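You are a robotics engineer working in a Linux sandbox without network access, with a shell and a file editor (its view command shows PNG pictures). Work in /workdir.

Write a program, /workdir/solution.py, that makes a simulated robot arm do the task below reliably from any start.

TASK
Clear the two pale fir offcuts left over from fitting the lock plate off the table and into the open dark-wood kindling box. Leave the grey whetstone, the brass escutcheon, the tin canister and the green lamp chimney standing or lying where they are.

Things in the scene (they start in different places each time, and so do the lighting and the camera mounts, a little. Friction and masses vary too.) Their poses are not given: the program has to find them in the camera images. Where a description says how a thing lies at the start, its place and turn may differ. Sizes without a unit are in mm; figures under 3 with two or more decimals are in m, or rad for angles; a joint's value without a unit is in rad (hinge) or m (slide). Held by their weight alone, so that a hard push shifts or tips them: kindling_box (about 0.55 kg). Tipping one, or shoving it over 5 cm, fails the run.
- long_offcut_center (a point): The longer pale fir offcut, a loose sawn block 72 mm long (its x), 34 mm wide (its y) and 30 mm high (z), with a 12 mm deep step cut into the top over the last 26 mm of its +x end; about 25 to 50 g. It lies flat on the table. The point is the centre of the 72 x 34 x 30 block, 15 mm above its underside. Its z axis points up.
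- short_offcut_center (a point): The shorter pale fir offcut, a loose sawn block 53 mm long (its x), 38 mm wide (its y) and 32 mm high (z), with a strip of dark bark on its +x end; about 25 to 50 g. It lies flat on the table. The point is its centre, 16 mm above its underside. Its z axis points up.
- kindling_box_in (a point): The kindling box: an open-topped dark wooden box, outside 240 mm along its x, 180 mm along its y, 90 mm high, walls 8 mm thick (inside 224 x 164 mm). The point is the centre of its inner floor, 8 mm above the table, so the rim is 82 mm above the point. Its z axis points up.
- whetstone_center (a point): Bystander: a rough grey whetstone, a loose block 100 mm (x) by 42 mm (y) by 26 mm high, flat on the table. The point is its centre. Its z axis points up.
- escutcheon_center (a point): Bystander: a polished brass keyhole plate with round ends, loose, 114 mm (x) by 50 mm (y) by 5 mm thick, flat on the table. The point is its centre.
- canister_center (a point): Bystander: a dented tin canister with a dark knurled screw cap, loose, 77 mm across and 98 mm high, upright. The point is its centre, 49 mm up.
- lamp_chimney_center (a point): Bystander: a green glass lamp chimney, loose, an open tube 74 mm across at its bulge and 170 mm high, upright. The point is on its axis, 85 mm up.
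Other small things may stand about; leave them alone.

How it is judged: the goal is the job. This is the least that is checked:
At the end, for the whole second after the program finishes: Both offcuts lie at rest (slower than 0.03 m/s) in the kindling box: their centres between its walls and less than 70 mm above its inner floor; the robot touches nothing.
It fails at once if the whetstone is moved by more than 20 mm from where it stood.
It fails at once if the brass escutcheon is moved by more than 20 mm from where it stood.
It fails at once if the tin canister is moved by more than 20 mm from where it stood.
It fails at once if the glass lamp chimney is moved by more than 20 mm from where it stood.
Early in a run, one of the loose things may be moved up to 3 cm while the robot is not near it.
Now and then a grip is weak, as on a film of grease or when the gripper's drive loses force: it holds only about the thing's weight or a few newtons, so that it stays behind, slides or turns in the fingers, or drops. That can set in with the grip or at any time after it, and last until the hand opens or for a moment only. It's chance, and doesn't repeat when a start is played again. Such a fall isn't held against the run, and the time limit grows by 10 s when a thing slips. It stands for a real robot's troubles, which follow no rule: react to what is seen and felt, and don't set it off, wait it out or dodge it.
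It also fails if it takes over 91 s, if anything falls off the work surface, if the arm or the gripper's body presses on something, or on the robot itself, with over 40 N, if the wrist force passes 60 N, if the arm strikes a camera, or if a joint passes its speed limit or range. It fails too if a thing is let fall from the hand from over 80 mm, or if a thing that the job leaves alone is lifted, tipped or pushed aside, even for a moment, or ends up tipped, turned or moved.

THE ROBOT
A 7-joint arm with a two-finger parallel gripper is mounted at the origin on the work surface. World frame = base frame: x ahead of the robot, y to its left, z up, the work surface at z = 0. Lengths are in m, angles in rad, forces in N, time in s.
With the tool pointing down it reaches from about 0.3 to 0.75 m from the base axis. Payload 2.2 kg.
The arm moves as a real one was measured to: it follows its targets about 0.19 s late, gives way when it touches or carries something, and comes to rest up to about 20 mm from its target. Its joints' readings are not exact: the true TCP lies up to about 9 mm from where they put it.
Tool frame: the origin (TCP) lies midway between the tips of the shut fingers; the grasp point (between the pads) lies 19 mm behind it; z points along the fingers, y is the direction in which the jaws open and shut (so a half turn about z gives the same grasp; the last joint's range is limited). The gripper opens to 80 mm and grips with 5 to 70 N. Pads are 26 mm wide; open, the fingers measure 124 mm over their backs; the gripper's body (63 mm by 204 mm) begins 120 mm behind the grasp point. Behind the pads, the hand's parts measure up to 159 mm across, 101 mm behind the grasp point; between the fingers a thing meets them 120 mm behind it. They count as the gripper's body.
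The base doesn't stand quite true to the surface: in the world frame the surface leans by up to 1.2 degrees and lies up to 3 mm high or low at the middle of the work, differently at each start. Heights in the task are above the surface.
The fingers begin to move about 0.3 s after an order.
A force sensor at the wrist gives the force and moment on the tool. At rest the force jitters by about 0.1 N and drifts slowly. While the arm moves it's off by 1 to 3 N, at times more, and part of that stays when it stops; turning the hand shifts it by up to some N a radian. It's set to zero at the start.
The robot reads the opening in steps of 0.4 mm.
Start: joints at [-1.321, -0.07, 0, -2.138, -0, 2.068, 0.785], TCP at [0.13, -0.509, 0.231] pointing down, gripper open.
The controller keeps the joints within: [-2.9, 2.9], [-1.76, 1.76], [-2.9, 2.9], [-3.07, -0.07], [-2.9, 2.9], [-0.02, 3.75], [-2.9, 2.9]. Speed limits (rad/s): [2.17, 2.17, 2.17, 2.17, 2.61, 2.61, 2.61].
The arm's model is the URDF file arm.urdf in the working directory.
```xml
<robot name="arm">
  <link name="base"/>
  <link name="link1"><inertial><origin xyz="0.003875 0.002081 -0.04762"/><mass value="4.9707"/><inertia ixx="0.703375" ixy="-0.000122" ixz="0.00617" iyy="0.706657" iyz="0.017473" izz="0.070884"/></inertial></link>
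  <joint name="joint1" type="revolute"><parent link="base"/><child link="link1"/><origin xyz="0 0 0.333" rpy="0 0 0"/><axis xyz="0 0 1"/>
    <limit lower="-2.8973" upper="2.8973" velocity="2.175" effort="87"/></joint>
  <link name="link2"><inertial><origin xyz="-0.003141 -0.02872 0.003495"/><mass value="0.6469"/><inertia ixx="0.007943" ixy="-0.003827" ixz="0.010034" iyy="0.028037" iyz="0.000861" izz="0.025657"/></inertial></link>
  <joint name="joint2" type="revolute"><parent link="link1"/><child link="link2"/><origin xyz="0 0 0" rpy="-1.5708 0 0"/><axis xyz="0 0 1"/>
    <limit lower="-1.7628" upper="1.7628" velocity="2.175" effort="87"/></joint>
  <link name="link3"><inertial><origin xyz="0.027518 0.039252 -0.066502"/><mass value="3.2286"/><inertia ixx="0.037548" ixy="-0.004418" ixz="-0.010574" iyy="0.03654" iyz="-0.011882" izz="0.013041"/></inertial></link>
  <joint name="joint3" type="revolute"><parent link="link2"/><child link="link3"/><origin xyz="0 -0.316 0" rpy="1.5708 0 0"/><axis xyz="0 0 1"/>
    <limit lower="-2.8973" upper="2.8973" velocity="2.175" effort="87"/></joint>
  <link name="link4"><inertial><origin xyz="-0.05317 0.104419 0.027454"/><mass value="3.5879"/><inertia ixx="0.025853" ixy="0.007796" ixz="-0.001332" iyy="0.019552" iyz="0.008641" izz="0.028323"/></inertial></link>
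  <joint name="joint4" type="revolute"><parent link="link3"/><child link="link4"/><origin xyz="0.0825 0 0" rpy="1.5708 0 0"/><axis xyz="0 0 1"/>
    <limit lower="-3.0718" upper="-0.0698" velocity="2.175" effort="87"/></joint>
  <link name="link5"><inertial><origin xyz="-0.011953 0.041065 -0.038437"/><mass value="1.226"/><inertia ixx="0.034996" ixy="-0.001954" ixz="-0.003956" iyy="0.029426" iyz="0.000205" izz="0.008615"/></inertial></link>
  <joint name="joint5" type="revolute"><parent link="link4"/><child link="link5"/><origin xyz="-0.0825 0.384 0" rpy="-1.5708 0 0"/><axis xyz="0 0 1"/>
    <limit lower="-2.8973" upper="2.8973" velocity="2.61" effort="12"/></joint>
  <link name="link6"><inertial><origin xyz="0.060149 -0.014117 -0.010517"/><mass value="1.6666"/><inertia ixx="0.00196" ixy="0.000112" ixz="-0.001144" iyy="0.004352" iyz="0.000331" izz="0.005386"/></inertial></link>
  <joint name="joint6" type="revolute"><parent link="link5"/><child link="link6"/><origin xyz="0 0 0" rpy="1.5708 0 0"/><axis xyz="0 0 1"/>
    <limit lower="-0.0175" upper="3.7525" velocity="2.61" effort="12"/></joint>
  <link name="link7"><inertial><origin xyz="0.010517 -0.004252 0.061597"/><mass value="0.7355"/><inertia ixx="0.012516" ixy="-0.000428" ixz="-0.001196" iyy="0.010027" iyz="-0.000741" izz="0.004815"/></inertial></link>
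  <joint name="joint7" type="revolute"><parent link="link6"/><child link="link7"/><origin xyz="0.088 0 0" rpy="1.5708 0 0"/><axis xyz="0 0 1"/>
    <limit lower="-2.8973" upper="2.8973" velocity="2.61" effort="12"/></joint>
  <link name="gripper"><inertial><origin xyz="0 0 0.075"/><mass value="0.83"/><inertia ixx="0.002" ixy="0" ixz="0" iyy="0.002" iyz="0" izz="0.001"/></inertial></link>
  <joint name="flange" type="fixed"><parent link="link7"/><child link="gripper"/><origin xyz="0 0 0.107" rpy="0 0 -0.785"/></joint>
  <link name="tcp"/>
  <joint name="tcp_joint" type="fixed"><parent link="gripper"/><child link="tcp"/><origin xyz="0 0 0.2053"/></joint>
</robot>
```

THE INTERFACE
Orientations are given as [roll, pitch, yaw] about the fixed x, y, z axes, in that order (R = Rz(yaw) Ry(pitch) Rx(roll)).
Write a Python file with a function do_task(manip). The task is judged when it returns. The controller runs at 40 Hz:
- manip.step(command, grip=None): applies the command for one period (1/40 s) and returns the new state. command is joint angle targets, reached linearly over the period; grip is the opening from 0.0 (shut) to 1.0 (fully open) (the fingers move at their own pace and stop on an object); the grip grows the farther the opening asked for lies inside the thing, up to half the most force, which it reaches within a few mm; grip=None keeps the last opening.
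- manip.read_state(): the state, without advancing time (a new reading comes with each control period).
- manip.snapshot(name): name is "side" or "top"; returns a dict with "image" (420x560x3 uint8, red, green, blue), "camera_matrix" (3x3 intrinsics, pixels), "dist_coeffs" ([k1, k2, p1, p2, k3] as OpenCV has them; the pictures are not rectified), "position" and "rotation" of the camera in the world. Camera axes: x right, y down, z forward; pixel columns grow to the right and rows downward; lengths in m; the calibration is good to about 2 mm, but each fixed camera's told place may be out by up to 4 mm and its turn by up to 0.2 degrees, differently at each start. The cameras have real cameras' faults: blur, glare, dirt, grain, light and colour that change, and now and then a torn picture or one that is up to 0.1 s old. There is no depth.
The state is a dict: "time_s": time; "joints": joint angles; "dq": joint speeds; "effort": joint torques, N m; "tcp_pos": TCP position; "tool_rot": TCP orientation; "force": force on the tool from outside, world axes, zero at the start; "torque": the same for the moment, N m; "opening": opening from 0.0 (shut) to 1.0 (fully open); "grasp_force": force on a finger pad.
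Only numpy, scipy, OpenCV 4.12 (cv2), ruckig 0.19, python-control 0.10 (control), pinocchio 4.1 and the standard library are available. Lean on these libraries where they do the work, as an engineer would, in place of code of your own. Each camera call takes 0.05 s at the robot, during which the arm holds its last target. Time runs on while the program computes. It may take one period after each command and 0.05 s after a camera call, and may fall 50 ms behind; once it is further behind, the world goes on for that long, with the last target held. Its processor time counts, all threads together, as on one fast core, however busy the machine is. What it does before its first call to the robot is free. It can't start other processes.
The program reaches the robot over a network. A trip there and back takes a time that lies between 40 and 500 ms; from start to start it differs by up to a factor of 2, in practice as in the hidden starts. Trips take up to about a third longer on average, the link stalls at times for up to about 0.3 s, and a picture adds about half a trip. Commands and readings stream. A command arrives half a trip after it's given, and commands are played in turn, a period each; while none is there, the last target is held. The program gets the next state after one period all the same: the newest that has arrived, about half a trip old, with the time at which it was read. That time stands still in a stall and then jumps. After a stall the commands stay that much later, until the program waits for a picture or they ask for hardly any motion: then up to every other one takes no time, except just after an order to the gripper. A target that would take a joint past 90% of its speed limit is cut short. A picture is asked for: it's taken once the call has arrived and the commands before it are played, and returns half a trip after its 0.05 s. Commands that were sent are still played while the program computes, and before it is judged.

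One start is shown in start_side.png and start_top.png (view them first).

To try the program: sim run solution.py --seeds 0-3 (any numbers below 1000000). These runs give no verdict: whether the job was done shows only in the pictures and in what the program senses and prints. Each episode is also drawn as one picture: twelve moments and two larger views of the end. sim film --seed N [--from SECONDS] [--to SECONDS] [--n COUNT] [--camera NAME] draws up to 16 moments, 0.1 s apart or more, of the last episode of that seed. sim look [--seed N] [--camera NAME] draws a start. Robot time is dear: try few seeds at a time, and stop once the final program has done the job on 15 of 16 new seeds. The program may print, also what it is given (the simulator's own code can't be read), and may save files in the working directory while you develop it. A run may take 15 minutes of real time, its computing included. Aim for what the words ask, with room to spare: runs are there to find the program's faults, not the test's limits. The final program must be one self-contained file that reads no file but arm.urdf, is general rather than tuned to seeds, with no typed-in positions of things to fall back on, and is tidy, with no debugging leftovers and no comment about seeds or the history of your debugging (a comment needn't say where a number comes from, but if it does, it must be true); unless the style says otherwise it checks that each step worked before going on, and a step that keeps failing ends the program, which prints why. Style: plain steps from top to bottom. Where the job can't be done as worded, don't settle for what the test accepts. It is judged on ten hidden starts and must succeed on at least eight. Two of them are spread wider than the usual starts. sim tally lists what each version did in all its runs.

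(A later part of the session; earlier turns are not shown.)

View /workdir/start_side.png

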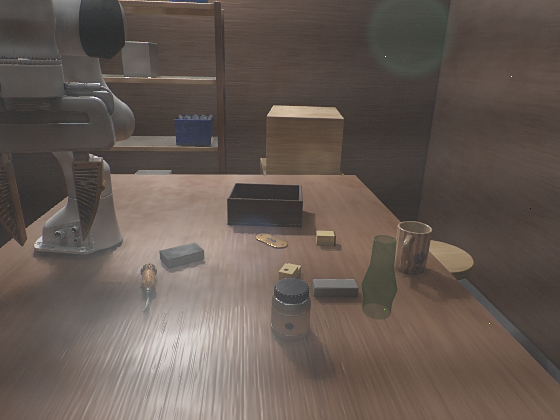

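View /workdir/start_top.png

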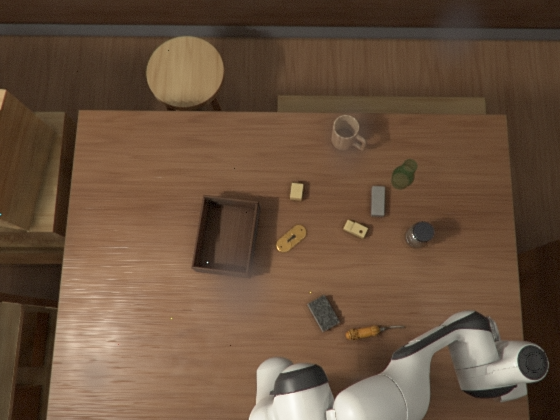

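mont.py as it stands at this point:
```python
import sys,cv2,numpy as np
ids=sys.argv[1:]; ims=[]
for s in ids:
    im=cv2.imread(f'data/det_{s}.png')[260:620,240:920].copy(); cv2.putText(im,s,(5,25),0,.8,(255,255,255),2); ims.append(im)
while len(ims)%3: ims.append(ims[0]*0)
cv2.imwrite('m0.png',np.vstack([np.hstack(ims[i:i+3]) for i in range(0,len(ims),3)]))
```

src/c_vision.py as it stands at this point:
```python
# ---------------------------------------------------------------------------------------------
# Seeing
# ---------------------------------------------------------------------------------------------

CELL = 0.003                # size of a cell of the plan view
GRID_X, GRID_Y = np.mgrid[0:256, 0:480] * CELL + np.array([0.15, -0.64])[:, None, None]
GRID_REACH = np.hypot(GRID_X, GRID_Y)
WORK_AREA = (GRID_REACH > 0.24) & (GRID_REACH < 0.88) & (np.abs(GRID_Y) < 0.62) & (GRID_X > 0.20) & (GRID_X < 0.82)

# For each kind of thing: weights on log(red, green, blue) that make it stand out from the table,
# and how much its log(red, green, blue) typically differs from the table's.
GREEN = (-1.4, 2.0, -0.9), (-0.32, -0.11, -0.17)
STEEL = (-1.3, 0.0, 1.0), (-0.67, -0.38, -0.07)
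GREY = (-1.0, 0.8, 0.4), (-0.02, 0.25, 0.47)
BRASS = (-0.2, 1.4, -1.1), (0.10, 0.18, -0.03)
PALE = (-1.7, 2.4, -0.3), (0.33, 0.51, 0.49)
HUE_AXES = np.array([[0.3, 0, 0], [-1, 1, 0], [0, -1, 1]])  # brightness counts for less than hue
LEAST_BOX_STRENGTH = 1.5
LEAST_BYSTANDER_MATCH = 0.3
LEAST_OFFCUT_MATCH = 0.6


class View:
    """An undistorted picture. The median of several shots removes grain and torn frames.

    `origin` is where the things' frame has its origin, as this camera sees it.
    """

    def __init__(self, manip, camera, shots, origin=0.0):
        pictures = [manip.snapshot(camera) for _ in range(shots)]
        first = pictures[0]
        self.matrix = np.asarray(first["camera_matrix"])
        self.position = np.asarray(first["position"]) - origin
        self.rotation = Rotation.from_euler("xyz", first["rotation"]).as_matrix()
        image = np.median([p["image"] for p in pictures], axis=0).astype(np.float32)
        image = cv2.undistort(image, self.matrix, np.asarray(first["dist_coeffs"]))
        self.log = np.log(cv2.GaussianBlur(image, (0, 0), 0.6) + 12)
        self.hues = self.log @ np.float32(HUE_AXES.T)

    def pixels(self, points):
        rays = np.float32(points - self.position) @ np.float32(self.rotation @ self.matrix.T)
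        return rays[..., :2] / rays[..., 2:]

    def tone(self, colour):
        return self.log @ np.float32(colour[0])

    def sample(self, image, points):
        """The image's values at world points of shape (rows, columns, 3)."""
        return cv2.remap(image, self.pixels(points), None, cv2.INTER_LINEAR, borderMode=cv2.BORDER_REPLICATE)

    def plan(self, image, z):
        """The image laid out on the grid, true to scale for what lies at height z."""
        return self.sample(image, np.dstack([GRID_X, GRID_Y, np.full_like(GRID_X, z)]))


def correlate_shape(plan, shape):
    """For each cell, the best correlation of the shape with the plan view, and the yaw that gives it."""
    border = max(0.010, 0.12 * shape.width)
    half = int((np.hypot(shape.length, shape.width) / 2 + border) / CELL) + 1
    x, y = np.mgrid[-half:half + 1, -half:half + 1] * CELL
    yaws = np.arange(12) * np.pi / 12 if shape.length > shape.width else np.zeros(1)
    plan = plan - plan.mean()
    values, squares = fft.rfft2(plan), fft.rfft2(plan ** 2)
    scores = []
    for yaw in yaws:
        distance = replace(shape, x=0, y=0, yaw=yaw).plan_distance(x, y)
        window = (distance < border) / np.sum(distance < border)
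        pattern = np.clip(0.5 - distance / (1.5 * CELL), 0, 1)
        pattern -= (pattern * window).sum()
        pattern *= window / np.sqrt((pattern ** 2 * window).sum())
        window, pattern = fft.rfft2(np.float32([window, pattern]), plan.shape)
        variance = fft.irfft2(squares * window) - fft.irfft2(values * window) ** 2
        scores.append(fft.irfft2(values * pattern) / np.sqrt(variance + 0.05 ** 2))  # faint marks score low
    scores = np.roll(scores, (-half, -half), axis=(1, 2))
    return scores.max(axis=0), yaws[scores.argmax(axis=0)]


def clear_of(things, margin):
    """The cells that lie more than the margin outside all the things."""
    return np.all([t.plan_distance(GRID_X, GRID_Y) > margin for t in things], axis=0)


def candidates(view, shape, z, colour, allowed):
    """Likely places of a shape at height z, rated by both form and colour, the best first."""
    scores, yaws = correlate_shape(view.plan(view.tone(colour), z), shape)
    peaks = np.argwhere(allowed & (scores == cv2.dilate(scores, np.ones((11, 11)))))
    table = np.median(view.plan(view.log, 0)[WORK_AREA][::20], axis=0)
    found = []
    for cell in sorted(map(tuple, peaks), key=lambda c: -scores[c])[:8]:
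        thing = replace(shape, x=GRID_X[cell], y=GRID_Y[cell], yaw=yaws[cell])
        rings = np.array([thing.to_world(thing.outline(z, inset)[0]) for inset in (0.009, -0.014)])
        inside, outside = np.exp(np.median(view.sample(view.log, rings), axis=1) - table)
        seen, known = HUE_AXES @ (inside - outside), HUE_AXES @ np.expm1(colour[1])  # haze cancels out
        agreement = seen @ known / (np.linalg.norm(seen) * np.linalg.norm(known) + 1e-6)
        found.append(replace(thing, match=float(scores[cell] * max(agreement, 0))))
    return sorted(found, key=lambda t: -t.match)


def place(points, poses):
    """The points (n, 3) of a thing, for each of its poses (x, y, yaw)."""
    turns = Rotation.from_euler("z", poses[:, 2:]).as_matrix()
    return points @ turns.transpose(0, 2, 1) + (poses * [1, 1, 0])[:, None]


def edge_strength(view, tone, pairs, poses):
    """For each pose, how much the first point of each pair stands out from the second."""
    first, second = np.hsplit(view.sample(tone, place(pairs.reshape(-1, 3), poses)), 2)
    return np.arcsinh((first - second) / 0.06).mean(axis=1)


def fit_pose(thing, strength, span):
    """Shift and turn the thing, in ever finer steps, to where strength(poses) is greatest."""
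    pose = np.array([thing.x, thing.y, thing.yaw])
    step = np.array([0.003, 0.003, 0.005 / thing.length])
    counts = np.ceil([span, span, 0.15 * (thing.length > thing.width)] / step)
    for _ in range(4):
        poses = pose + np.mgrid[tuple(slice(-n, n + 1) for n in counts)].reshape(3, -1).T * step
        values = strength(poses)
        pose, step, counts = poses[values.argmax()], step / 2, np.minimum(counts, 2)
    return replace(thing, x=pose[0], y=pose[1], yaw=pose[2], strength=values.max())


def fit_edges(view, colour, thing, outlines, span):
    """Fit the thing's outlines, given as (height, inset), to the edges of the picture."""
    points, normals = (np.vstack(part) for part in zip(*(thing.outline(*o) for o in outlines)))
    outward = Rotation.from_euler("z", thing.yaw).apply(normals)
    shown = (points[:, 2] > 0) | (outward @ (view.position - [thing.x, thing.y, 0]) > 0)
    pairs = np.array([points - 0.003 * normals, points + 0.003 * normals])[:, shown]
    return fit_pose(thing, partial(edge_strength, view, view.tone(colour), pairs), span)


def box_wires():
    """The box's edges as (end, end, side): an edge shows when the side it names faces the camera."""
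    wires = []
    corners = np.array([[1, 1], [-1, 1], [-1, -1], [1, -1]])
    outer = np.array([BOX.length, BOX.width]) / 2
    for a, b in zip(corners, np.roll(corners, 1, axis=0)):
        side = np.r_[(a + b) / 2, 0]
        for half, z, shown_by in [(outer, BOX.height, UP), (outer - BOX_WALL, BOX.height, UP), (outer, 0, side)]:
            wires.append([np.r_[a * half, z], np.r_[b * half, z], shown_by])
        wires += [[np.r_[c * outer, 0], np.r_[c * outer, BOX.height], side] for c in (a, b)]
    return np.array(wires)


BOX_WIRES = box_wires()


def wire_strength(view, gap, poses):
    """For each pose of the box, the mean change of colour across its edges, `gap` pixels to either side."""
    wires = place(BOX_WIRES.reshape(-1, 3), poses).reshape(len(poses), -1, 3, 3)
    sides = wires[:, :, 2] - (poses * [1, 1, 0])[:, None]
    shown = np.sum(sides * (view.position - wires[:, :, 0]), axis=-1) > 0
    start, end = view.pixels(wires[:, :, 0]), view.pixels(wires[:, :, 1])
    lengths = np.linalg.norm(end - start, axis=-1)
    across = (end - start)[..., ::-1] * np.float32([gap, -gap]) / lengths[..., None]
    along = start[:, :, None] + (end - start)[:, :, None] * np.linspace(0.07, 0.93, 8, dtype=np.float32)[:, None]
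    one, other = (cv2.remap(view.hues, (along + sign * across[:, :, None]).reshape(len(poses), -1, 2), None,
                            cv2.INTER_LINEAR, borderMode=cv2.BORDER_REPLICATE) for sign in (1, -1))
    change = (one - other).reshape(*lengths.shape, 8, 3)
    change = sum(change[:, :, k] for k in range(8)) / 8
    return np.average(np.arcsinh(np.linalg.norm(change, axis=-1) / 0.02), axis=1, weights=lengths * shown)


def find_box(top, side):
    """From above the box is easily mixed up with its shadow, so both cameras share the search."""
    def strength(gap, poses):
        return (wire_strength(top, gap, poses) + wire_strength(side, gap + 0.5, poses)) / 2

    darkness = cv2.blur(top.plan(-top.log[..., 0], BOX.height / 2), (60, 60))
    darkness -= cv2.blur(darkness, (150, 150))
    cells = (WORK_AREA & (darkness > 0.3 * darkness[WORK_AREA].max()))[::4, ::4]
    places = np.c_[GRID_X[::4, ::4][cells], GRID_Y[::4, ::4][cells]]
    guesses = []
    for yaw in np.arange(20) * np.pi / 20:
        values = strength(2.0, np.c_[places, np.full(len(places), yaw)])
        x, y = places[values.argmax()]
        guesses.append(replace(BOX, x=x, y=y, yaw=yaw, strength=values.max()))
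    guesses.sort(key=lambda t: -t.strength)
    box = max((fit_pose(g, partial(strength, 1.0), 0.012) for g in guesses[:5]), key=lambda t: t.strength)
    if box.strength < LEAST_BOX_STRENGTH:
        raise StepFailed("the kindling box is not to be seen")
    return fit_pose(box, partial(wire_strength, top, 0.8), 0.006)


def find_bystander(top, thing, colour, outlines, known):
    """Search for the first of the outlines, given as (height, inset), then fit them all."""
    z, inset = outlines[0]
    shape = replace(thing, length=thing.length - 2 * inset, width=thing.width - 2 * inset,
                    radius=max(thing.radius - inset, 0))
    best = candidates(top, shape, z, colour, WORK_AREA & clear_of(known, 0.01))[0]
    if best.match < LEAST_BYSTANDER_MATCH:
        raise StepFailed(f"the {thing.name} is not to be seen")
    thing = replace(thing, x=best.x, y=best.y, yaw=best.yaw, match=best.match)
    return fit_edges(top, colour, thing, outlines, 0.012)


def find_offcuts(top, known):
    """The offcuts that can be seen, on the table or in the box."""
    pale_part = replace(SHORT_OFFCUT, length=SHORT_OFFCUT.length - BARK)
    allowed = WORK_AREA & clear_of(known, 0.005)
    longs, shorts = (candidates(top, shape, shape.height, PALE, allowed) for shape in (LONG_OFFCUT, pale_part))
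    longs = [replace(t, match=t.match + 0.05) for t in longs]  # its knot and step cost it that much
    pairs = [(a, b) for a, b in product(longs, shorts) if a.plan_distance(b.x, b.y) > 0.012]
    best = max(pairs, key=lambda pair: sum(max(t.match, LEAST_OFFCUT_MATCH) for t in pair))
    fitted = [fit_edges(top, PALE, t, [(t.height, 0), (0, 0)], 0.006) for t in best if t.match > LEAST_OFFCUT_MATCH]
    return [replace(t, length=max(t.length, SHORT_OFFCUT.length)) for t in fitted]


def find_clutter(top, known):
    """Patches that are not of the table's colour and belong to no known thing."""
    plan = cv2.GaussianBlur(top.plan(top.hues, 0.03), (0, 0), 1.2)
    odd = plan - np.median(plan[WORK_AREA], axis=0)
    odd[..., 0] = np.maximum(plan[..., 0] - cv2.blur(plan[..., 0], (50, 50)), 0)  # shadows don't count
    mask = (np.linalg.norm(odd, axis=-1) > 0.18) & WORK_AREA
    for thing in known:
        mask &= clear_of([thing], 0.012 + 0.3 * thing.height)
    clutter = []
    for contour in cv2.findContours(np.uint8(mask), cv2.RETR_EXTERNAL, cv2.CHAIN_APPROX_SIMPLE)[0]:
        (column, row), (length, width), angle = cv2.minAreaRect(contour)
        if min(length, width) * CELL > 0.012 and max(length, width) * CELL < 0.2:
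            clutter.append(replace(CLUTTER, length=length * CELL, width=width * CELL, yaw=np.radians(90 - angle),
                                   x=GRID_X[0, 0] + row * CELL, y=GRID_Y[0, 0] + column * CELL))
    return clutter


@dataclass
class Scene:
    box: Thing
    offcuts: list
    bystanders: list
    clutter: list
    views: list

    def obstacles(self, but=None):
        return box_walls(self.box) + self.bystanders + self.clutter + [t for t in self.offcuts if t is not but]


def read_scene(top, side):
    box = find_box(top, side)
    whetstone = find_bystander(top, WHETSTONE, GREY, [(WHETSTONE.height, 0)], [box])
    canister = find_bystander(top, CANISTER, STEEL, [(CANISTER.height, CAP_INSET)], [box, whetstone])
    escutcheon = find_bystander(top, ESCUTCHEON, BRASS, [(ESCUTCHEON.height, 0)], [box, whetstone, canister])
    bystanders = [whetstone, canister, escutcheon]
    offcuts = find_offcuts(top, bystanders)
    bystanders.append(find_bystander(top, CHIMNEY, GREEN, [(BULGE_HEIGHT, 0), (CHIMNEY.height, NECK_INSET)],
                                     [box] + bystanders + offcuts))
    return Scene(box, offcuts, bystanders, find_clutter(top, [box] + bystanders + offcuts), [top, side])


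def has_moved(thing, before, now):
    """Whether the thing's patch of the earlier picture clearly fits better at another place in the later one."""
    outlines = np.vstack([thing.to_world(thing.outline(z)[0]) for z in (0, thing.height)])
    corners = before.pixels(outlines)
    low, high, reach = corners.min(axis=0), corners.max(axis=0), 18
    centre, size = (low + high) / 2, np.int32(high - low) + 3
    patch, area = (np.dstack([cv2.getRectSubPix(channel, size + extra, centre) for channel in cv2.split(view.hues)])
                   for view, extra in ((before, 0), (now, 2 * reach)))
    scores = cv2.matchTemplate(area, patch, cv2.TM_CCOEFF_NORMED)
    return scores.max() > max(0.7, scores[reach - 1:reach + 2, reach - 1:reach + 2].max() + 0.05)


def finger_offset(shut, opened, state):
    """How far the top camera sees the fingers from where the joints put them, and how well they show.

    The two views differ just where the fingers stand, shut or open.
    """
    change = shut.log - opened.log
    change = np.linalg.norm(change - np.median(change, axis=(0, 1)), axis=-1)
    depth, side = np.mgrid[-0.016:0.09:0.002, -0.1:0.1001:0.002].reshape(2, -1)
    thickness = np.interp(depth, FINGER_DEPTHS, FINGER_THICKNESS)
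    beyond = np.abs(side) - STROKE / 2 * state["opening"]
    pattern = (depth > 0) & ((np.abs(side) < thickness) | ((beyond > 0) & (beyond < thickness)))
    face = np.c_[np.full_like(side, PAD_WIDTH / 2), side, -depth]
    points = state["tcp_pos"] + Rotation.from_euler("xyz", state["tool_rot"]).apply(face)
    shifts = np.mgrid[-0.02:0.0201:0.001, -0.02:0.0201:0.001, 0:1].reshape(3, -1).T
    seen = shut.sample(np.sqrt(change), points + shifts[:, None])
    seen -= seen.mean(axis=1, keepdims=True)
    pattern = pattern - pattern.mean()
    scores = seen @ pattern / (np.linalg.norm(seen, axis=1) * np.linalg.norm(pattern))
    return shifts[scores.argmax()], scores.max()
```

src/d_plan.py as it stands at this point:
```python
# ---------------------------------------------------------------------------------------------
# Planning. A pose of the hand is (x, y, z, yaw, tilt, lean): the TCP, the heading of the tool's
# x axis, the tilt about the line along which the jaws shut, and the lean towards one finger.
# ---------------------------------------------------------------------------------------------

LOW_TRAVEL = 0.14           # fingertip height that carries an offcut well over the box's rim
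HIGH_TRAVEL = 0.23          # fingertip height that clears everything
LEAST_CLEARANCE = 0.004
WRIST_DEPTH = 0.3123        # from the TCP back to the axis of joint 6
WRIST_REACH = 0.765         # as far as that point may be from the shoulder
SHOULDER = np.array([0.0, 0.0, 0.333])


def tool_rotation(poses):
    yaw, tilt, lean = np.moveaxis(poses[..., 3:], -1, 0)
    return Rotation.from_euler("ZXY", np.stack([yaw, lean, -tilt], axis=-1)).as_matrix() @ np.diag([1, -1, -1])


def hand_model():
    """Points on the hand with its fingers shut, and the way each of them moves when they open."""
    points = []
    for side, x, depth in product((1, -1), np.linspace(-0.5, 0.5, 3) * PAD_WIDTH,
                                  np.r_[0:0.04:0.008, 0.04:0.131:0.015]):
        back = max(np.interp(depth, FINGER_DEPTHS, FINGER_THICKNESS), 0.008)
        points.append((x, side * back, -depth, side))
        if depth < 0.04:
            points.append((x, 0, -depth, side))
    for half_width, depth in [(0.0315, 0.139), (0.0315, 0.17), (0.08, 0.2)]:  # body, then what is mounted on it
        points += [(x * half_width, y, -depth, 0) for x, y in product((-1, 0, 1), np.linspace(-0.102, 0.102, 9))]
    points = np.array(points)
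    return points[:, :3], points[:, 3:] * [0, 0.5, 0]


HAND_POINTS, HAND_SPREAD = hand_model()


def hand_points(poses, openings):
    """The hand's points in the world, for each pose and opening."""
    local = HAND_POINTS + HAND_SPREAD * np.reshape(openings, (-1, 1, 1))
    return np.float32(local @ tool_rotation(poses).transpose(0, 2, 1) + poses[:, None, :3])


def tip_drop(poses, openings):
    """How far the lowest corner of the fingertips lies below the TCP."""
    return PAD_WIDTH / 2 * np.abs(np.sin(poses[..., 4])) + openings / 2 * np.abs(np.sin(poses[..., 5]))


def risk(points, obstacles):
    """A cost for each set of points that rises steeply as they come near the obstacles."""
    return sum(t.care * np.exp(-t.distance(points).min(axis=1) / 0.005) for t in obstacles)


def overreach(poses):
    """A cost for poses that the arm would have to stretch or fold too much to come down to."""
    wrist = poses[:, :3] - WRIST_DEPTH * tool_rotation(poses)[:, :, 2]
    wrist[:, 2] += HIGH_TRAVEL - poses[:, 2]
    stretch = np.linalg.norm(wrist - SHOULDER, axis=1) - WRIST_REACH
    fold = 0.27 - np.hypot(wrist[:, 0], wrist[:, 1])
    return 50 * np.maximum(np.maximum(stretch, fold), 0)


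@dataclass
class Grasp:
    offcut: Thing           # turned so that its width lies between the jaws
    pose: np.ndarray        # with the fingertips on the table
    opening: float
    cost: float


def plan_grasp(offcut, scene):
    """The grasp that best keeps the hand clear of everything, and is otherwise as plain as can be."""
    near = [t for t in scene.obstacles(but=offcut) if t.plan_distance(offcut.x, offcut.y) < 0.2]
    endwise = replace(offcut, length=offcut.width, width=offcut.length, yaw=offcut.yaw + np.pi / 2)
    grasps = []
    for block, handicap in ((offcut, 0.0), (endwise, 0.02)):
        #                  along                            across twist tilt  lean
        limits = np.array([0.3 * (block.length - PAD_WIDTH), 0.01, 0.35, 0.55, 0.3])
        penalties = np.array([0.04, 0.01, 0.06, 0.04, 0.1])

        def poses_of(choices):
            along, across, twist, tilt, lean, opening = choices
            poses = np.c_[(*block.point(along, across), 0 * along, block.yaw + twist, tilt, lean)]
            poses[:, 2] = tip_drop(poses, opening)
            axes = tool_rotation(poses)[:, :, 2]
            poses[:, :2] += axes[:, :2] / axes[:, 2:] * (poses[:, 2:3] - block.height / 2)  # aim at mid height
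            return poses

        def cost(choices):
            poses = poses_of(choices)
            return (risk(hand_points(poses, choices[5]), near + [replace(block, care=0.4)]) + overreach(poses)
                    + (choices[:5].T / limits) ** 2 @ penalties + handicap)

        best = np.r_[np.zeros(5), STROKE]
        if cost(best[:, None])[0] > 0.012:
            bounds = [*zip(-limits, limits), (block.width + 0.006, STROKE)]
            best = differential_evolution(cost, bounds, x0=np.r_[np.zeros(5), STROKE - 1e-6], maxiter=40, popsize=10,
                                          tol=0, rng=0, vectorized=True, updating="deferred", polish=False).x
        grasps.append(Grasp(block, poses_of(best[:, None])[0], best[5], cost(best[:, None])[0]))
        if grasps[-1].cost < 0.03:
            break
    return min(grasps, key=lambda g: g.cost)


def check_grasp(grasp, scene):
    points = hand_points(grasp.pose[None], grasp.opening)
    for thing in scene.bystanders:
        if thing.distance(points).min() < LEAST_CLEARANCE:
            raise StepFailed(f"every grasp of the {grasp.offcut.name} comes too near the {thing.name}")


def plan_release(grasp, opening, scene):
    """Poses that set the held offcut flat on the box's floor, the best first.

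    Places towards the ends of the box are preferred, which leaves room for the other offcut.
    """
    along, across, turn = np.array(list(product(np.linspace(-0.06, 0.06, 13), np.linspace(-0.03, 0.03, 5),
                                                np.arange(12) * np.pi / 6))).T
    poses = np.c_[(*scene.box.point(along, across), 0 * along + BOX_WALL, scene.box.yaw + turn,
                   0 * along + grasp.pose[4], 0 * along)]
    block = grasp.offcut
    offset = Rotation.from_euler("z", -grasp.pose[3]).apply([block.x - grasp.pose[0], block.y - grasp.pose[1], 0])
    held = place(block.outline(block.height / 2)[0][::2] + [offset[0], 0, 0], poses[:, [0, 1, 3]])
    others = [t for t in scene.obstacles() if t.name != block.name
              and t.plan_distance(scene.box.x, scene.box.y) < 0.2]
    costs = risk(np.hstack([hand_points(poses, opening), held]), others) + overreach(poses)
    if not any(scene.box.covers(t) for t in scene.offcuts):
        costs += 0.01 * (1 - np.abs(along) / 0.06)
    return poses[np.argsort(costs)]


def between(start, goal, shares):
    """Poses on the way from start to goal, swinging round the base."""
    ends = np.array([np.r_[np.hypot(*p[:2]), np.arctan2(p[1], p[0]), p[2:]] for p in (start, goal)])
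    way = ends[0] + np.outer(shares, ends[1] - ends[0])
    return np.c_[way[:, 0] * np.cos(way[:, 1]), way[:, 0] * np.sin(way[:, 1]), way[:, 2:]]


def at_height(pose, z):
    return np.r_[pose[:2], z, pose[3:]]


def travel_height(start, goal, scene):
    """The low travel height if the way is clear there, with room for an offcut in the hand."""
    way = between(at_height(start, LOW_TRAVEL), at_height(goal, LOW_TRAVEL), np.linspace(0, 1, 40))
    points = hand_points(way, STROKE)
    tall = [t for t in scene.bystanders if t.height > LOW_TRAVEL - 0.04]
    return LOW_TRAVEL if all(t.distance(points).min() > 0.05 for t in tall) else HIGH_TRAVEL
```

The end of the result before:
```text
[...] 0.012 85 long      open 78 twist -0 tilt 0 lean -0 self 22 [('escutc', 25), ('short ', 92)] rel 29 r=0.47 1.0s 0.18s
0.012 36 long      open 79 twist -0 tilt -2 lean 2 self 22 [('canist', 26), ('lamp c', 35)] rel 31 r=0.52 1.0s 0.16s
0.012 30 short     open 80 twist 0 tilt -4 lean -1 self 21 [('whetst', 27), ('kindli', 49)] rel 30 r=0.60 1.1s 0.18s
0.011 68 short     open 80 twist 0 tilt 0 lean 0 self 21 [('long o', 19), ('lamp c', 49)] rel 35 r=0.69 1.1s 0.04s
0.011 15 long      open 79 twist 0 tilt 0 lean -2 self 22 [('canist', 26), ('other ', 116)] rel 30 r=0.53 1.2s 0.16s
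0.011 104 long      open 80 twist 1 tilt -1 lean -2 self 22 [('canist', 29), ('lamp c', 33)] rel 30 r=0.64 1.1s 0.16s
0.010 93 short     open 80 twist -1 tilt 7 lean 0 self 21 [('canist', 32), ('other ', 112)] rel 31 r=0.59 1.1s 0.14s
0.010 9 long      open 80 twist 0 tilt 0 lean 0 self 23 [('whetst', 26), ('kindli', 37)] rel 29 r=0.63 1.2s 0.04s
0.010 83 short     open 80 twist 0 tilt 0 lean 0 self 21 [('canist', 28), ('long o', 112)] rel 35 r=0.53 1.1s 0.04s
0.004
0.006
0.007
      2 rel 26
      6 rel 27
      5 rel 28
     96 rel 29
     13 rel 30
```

```bash
cd /workdir; python mont.py 11 29 45 90 25 117 70 96 88
cat > src/e_arm.py <<'E'
# ---------------------------------------------------------------------------------------------
# Moving
# ---------------------------------------------------------------------------------------------

PERIOD = 1 / 40
STICTION = np.array([10, 14, 7, 12, 14, 20, 18]) * 1e-3  # how far each joint trails its target
JOINT_7_RANGE = 2.75
FAST, STEADY, GENTLE = 0.45, 0.20, 0.025                 # speeds of the hand
TURN_RATE = 1.3
BUMP_FORCE = 12.0
TOUCH_FORCE = 3.5


class Arm:
    """Leads the hand along planned poses, making up for the joints' stiction and sag."""

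    def __init__(self, manip):
        self.model = pin.buildModelFromUrdf("arm.urdf")
        self.data = self.model.createData()
        self.tcp = self.model.getFrameId("tcp")
        self.manip = manip
        self.state = manip.read_state()
        self.joints = np.array(self.state["joints"])
        self.pose = np.r_[self.state["tcp_pos"], self.state["tool_rot"][2], 0, 0]
        self.origin = np.zeros(3)       # of the things' frame, in the frame of the joint readings
        self.lead = np.zeros(7)
        self.trim = np.zeros(7)
        self.grip = 1.0

    def solve(self, pose):
        """Joint angles for a pose, near the present ones and with the elbow kept upright."""
        position, rotation = pose[:3] + self.origin, tool_rotation(pose)
        joints = self.joints.copy()
        for _ in range(6):
            jacobian = pin.computeFrameJacobian(self.model, self.data, joints, self.tcp, pin.LOCAL_WORLD_ALIGNED)
            frame = pin.updateFramePlacement(self.model, self.data, self.tcp)
            error = np.r_[position - frame.translation, pin.log3(rotation @ frame.rotation.T), -0.1 * joints[2]]
            jacobian = np.vstack([jacobian, 0.1 * np.eye(7)[2]])
            joints += np.linalg.solve(jacobian.T @ jacobian + 1e-4 * np.eye(7), jacobian.T @ error)
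        return np.clip(joints, self.model.lowerPositionLimit + 0.06, self.model.upperPositionLimit - 0.06)

    def step(self, pose=None):
        if pose is not None:
            joints = self.solve(pose)
            self.lead = np.clip(self.lead + 2 * (joints - self.joints), -STICTION, STICTION)
            self.pose, self.joints = pose, joints
        self.state = self.manip.step(self.joints + self.lead + self.trim, self.grip)

    def wait(self, done, least, most):
        """Hold still for at least `least` s and then until done(). Returns False if `most` s pass."""
        start = self.state["time_s"]
        for count in range(int(4 * most / PERIOD)):
            self.step()
            passed = min(count * PERIOD, self.state["time_s"] - start)
            if passed >= least and done():
                return True
            if passed >= most:
                break
        return False

    def rest(self):
        self.wait(lambda: np.abs(self.state["dq"]).max() < 0.02, 0.4, 1.5)

    def position(self):
        return self.state["tcp_pos"] - self.origin

    def opening(self):
        return self.state["opening"] * STROKE

    def nearest_turn(self, pose):
        """The same grasp, turned by half turns to lie nearest the present yaw within joint 7's range."""
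        yaws = pose[3] + np.pi * np.arange(-4, 5)
        joint_7 = np.pi / 4 + np.arctan2(pose[1], pose[0]) - yaws
        best = np.argmin(np.abs(yaws - self.pose[3]) + 10 * (np.abs(joint_7) > JOINT_7_RANGE - 0.5))
        return np.r_[pose[:3], yaws[best], pose[4:] * (-1) ** best]

    def move(self, goal, speed, stop=lambda: False):
        """Send the hand towards a pose. Returns False if stop() cut the move short."""
        start = self.pose
        way = between(start, goal, np.linspace(0, 1, 9))
        length = np.linalg.norm(np.diff(way[:, :3], axis=0), axis=1).sum()
        swing = np.arctan2(goal[1], goal[0]) - np.arctan2(start[1], start[0])
        angle = np.abs(np.r_[swing, goal[3] - start[3] - swing, goal[4:] - start[4:]]).max()
        rate = 1 / max(length / speed, angle / TURN_RATE, 0.1)
        request, profile = InputParameter(1), Trajectory(1)
        request.target_position = [1.0]
        ramp = 0.1 + speed
        request.max_velocity, request.max_acceleration, request.max_jerk = [rate], [rate / ramp], [4 * rate / ramp ** 2]
        Ruckig(1).calculate(request, profile)
        for time in np.arange(PERIOD, profile.duration + PERIOD, PERIOD):
            self.step(between(start, goal, profile.at_time(min(time, profile.duration))[0])[0])
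            if stop():
                return False
        return True

    def settle(self, tolerance):
        """Trim the targets until the hand rests within the tolerance of its pose."""
        for _ in range(4):
            self.rest()
            error = self.joints - self.state["joints"]
            if np.linalg.norm(self.position() - self.pose[:3]) < tolerance and np.abs(error).max() < 0.02:
                return
            self.trim = np.clip(self.trim + 0.85 * error, -0.04, 0.04)
        self.rest()
        if np.linalg.norm(self.position() - self.pose[:3]) > 0.008:
            raise StepFailed("the arm does not come to its pose")

    def lower(self, z, speed, force):
        """Go straight down to height z. Returns whether a touch of the given force came first."""
        before = self.state["force"]

        def touching():
            push = self.state["force"] - before
            return push[2] > force or np.linalg.norm(push) > 2 * force

        if self.move(at_height(self.pose, z), speed, touching):
            self.wait(lambda: touching() or np.abs(self.state["dq"]).max() < 0.02, 0.4, 1.5)
        return touching()

    def set_opening(self, opening):
        self.grip = min(opening / STROKE, 1.0)

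    def await_opening(self):
        if not self.wait(lambda: abs(self.state["opening"] - self.grip) < 0.025, 0, 2.5):
            raise StepFailed("the fingers do not come to their opening")


E
cat > src/f_task.py <<'E'
# ---------------------------------------------------------------------------------------------
# The job
# ---------------------------------------------------------------------------------------------

SHOW_POSE = np.array([0.50, 0.0, 0.25, 0.0, 0.8, 0.0])  # shows the fingers to the top camera
PARK_RADIUS, PARK_BEARING = 0.36, 1.35                  # leaves the table free to both cameras
FIRM_GRIP = 12.0
LEAST_HELD_WIDTH = 0.022
MOST_FAILURES = 5


def match_camera_to_arm(arm):
    """Where the top camera sees the origin of the frame that the joint readings describe."""
    for _ in range(2):
        arm.set_opening(0)
        arm.move(SHOW_POSE, FAST)
        arm.rest()
        arm.await_opening()
        shut = View(arm.manip, "top", 2)
        arm.set_opening(STROKE)
        arm.await_opening()
        offset, score = finger_offset(shut, View(arm.manip, "top", 2), arm.state)
        if score > 0.45 and np.linalg.norm(offset) < 0.019:
            return offset
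    print("The fingers do not show clearly; using the camera's calibration as it is told.")
    return np.zeros(3)


def park(arm):
    """Rise and swing aside."""
    arm.move(at_height(arm.pose, max(arm.pose[2], HIGH_TRAVEL)), STEADY + 0.1)
    aside = np.r_[PARK_RADIUS * np.cos(PARK_BEARING), PARK_RADIUS * np.sin(PARK_BEARING), HIGH_TRAVEL]
    arm.move(arm.nearest_turn(np.r_[aside, PARK_BEARING, 0, 0]), FAST)


def look(arm, camera_offset):
    return read_scene(View(arm.manip, "top", 3, camera_offset + arm.origin), View(arm.manip, "side", 1, arm.origin))


def travel(arm, pose, scene, stop=lambda: False):
    """Go to above a pose, keeping over the things. Returns False if stop() cut the way short."""
    height = travel_height(arm.pose, pose, scene)
    if arm.pose[2] < height and not arm.move(at_height(arm.pose, height), STEADY, stop):
        return False
    return arm.move(at_height(pose, height), FAST, stop)


def check_nothing_moved(arm, scene, camera_offset):
    views = View(arm.manip, "top", 1, camera_offset + arm.origin), View(arm.manip, "side", 1, arm.origin)
    for thing in scene.offcuts + scene.bystanders + [scene.box]:
        if any(has_moved(thing, before, now) for before, now in zip(scene.views, views)):
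            raise StepFailed(f"the {thing.name} has moved")


def reach_round(arm, grasp):
    """Bring the open fingers down on either side of the offcut, until they feel the table."""
    drop = grasp.pose[2]
    if arm.lower(drop + 0.05, STEADY, BUMP_FORCE):
        raise StepFailed("the hand met something on its way down")
    arm.settle(0.002)
    if not arm.lower(drop - 0.025, GENTLE, TOUCH_FORCE):
        raise StepFailed("the fingers did not find the table")
    level = arm.position()[2] - drop
    if level > 0.018:
        raise StepFailed(f"the fingers came down on something {level * 1000:.0f} mm high")
    arm.origin[2] += level
    arm.pose = at_height(arm.pose, arm.pose[2] - level)
    arm.move(at_height(arm.pose, drop + 0.004), STEADY)
    arm.rest()


def take_hold(arm, grasp):
    """Shut the fingers on the offcut. Returns its width."""
    for _ in range(2):
        arm.set_opening(0)
        firm = arm.wait(lambda: arm.state["grasp_force"] > FIRM_GRIP or arm.opening() < LEAST_HELD_WIDTH, 0.5, 2.0)
        arm.wait(lambda: True, 0.25, 0.25)
        if arm.opening() < LEAST_HELD_WIDTH:
            raise StepFailed(f"the fingers shut without finding the {grasp.offcut.name}")
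        if firm:
            return arm.opening()
        arm.set_opening(grasp.opening)
        arm.await_opening()
    raise StepFailed("the grip stays weak")


def set_down(arm, grasp, width, scene):
    """Carry the held offcut to the box, lower it until it touches, and let go."""
    def lost():
        return arm.opening() < LEAST_HELD_WIDTH

    opening = min(width + 0.018, STROKE)
    pose = plan_release(grasp, opening, scene)[0]
    if travel(arm, arm.nearest_turn(pose), scene, lost):
        arm.settle(0.006)
    if lost():
        raise StepFailed(f"the {grasp.offcut.name} slipped from the fingers")
    if arm.lower(0.045, STEADY, BUMP_FORCE):
        pass
    else:
        arm.lower(-0.015, GENTLE, TOUCH_FORCE)
    height = arm.position()[2]
    if height > 0.075:
        raise StepFailed("the hand met something above the box")
    arm.move(at_height(arm.pose, height + 0.002), STEADY)
    arm.set_opening(opening)
    arm.await_opening()


def do_task(manip):
    arm = Arm(manip)
    camera_offset = match_camera_to_arm(arm)
    failures = 0
    while failures < MOST_FAILURES:
        park(arm)
        try:
            scene = look(arm, camera_offset)
            outside = [t for t in scene.offcuts if not scene.box.covers(t)]
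            if not outside:
                if len(scene.offcuts) < 2:
                    raise StepFailed("an offcut is not to be seen")
                print("Both offcuts are in the box.")
                return
            grasp = min((plan_grasp(t, scene) for t in outside), key=lambda g: g.cost)
            check_grasp(grasp, scene)
            arm.set_opening(grasp.opening)
            travel(arm, arm.nearest_turn(grasp.pose), scene)
            check_nothing_moved(arm, scene, camera_offset)
            arm.await_opening()
            arm.settle(0.005)
            reach_round(arm, grasp)
            width = take_hold(arm, grasp)
            set_down(arm, grasp, width, scene)
        except StepFailed as why:
            failures += 1
            print(f"Step failed: {why}.")
    print("Giving up.")
E
cat > dev.py <<'E'
import numpy as np, pickle, os, time
import importlib.util,sys
spec=importlib.util.spec_from_file_location('sol','solution.py'); S=importlib.util.module_from_spec(spec); sys.modules['sol']=S; spec.loader.exec_module(S)
class Rec:
    def __init__(s,m): s.m=m; s.log=[]; s.pics=[]; s.arm=None
    def read_state(s): return s.m.read_state()
    def step(s,c,g=None):
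        st=s.m.step(c,g); s.log.append((c,g,st,s.arm.pose,s.arm.joints,s.arm.origin.copy())); return st
    def snapshot(s,n):
        p=s.m.snapshot(n); s.pics.append((n,p,s.m.read_state())); return p
mm=lambda a:np.round(np.array(a)*1e3,1)
def do_task(m):
    r=Rec(m); ev=[]; keep={}
    def wrap(o,n,f):
        g=getattr(o,n); keep[o,n]=g
        def h(*a,**k):
            out=g(*a,**k); t=m.read_state()['time_s']; ev.append((n,t,len(r.log))); print(f'{t:5.1f} {n}',f(out,*a)); return out
        setattr(o,n,h)
    i0=S.Arm.__init__
    def init(s,x): i0(s,x); r.arm=s
    S.Arm.__init__=init; keep[S.Arm,'__init__']=i0
    wrap(S,'finger_offset',lambda o,*a:(mm(o[0]),round(o[1],2)))
    wrap(S,'look',lambda o,*a:' '.join(f'{t.name[:6]}({t.x*1e3:.0f},{t.y*1e3:.0f},{np.degrees(t.yaw):.0f}|{t.match or t.strength:.2f})' for t in [o.box]+o.offcuts+o.bystanders))
    wrap(S,'check_grasp',lambda o,g,s:f'{g.offcut.name} {g.pose.round(3)} open {g.opening:.3f} cost {g.cost:.3f}')
    wrap(S,'reach_round',lambda o,a,g:f'floor {mm(a.origin[2])} err {mm(a.position()-a.pose[:3])} F {a.state["force"].round(1)}')
    wrap(S,'take_hold',lambda o,a,g:f'{mm(o)} {a.state["grasp_force"]:.0f}N')
    wrap(S,'set_down',lambda o,a,*k:f'at {mm(a.position())} F {a.state["force"].round(1)}')
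    try: S.do_task(r)
    finally:
        for (o,n),g in keep.items(): setattr(o,n,g)
        i=0
        while os.path.exists(f'data/run_{i}.pkl'): i+=1
        pickle.dump((r.log,r.pics,ev),open(f'data/run_{i}.pkl','wb')); print('log',i)
E
cat src/*.py > solution.py; sim run dev.py --seeds 11
```

View /workdir/m0.png

```text
seed 11: ran (91.46 s, 4.16 s of it while the program computed)
  peaks (forces smoothed over 0.04 s; joint_speed as a share of its limit): {'wrist_N': 9.3, 'joint_speed': 0.65}
  printed:
      5.9 finger_offset (array([ 20., -20.,   0.]), np.float64(0.19))
     10.3 finger_offset (array([-18.,   1.,   0.]), np.float64(0.57))
     14.6 look kindli(620,285,158|1.76) long o(467,54,20|0.89) short (626,-357,50|0.86) whetst(462,-246,33|0.86) canist(531,-440,0|0.90) escutc(617,-34,168|0.67) lamp c(673,-418,0|0.67)
     14.7 check_grasp long offcut [ 0.472  0.055  0.     0.421 -0.001 -0.   ] open 0.080 cost 0.022
     25.3 reach_round floor -0.5 err [ 6.5  0.5 10.4] F [ 0.3 -0.1  0.3]
     26.7 take_hold 31.2 35N
     34.9 set_down at [645.  282.8  32.5] F [ 0.2  0.3 -0. ]
     40.1 look kindli(621,285,158|1.77) long o(639,275,32|0.91) short (626,-357,49|0.86) whetst(462,-246,33|0.86) canist(531,-440,0|0.90) escutc(617,-34,169|0.68) lamp c(673,-417,0|0.65)
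     40.3 check_grasp short offcut [ 0.626 -0.359  0.009  2.408 -0.169  0.159] open 0.080 cost 0.112
     53.8 reach_round floor 3.9 err [ 5.  -5.9 16.8] F [-0.3  0.8  0.1]
    Step failed: the fingers shut without finding the short offcut.
     61.5 look kindli(622,291,158|1.84) long o(639,275,33|0.73) short (612,-370,46|0.82) whetst(461,-246,33|0.86) canist(530,-439,0|0.89) escutc(616,-34,168|0.68) lamp c(672,-417,0|0.66)
     61.7 check_grasp short offcut [ 0.61  -0.37   0.016  2.22  -0.55   0.232] open 0.080 cost 0.211
     74.6 reach_round floor 3.1 err [ 1.9 -3.5  3. ] F [-0.5  0.9 -0.3]
     75.7 take_hold 52.9 34N
     84.9 set_down at [586.9 335.4  34.5] F [0.  0.3 0.1]
     90.0 look kindli(623,291,158|1.81) long o(639,275,33|0.91) short (600,340,-4|0.78) whetst(461,-246,33|0.85) canist(530,-439,0|0.89) escutc(616,-34,169|0.67) lamp c(673,-417,0|0.65)
    Both offcuts are in the box.
    log 0
seed 11 drawn, picture: /workdir/pics/film_21_11.png
1 run
```

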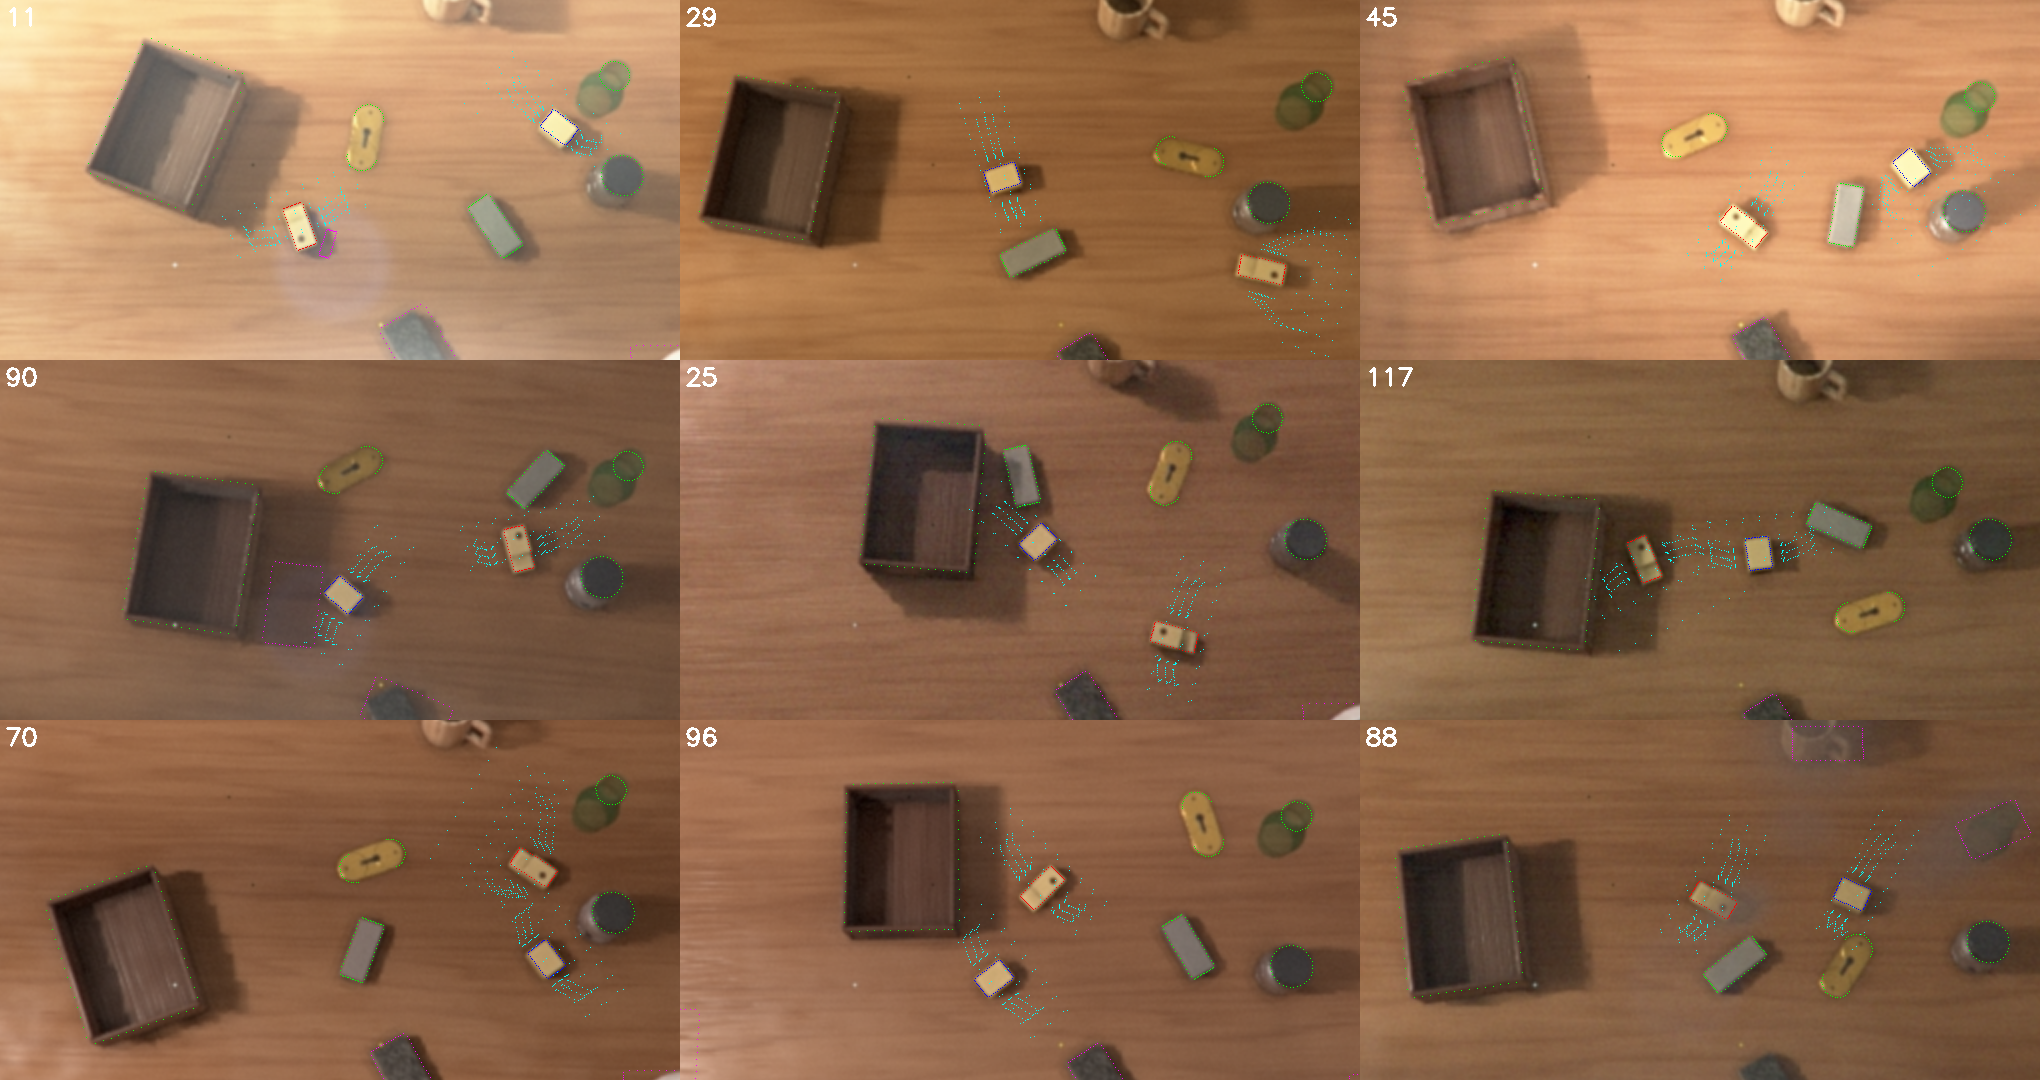

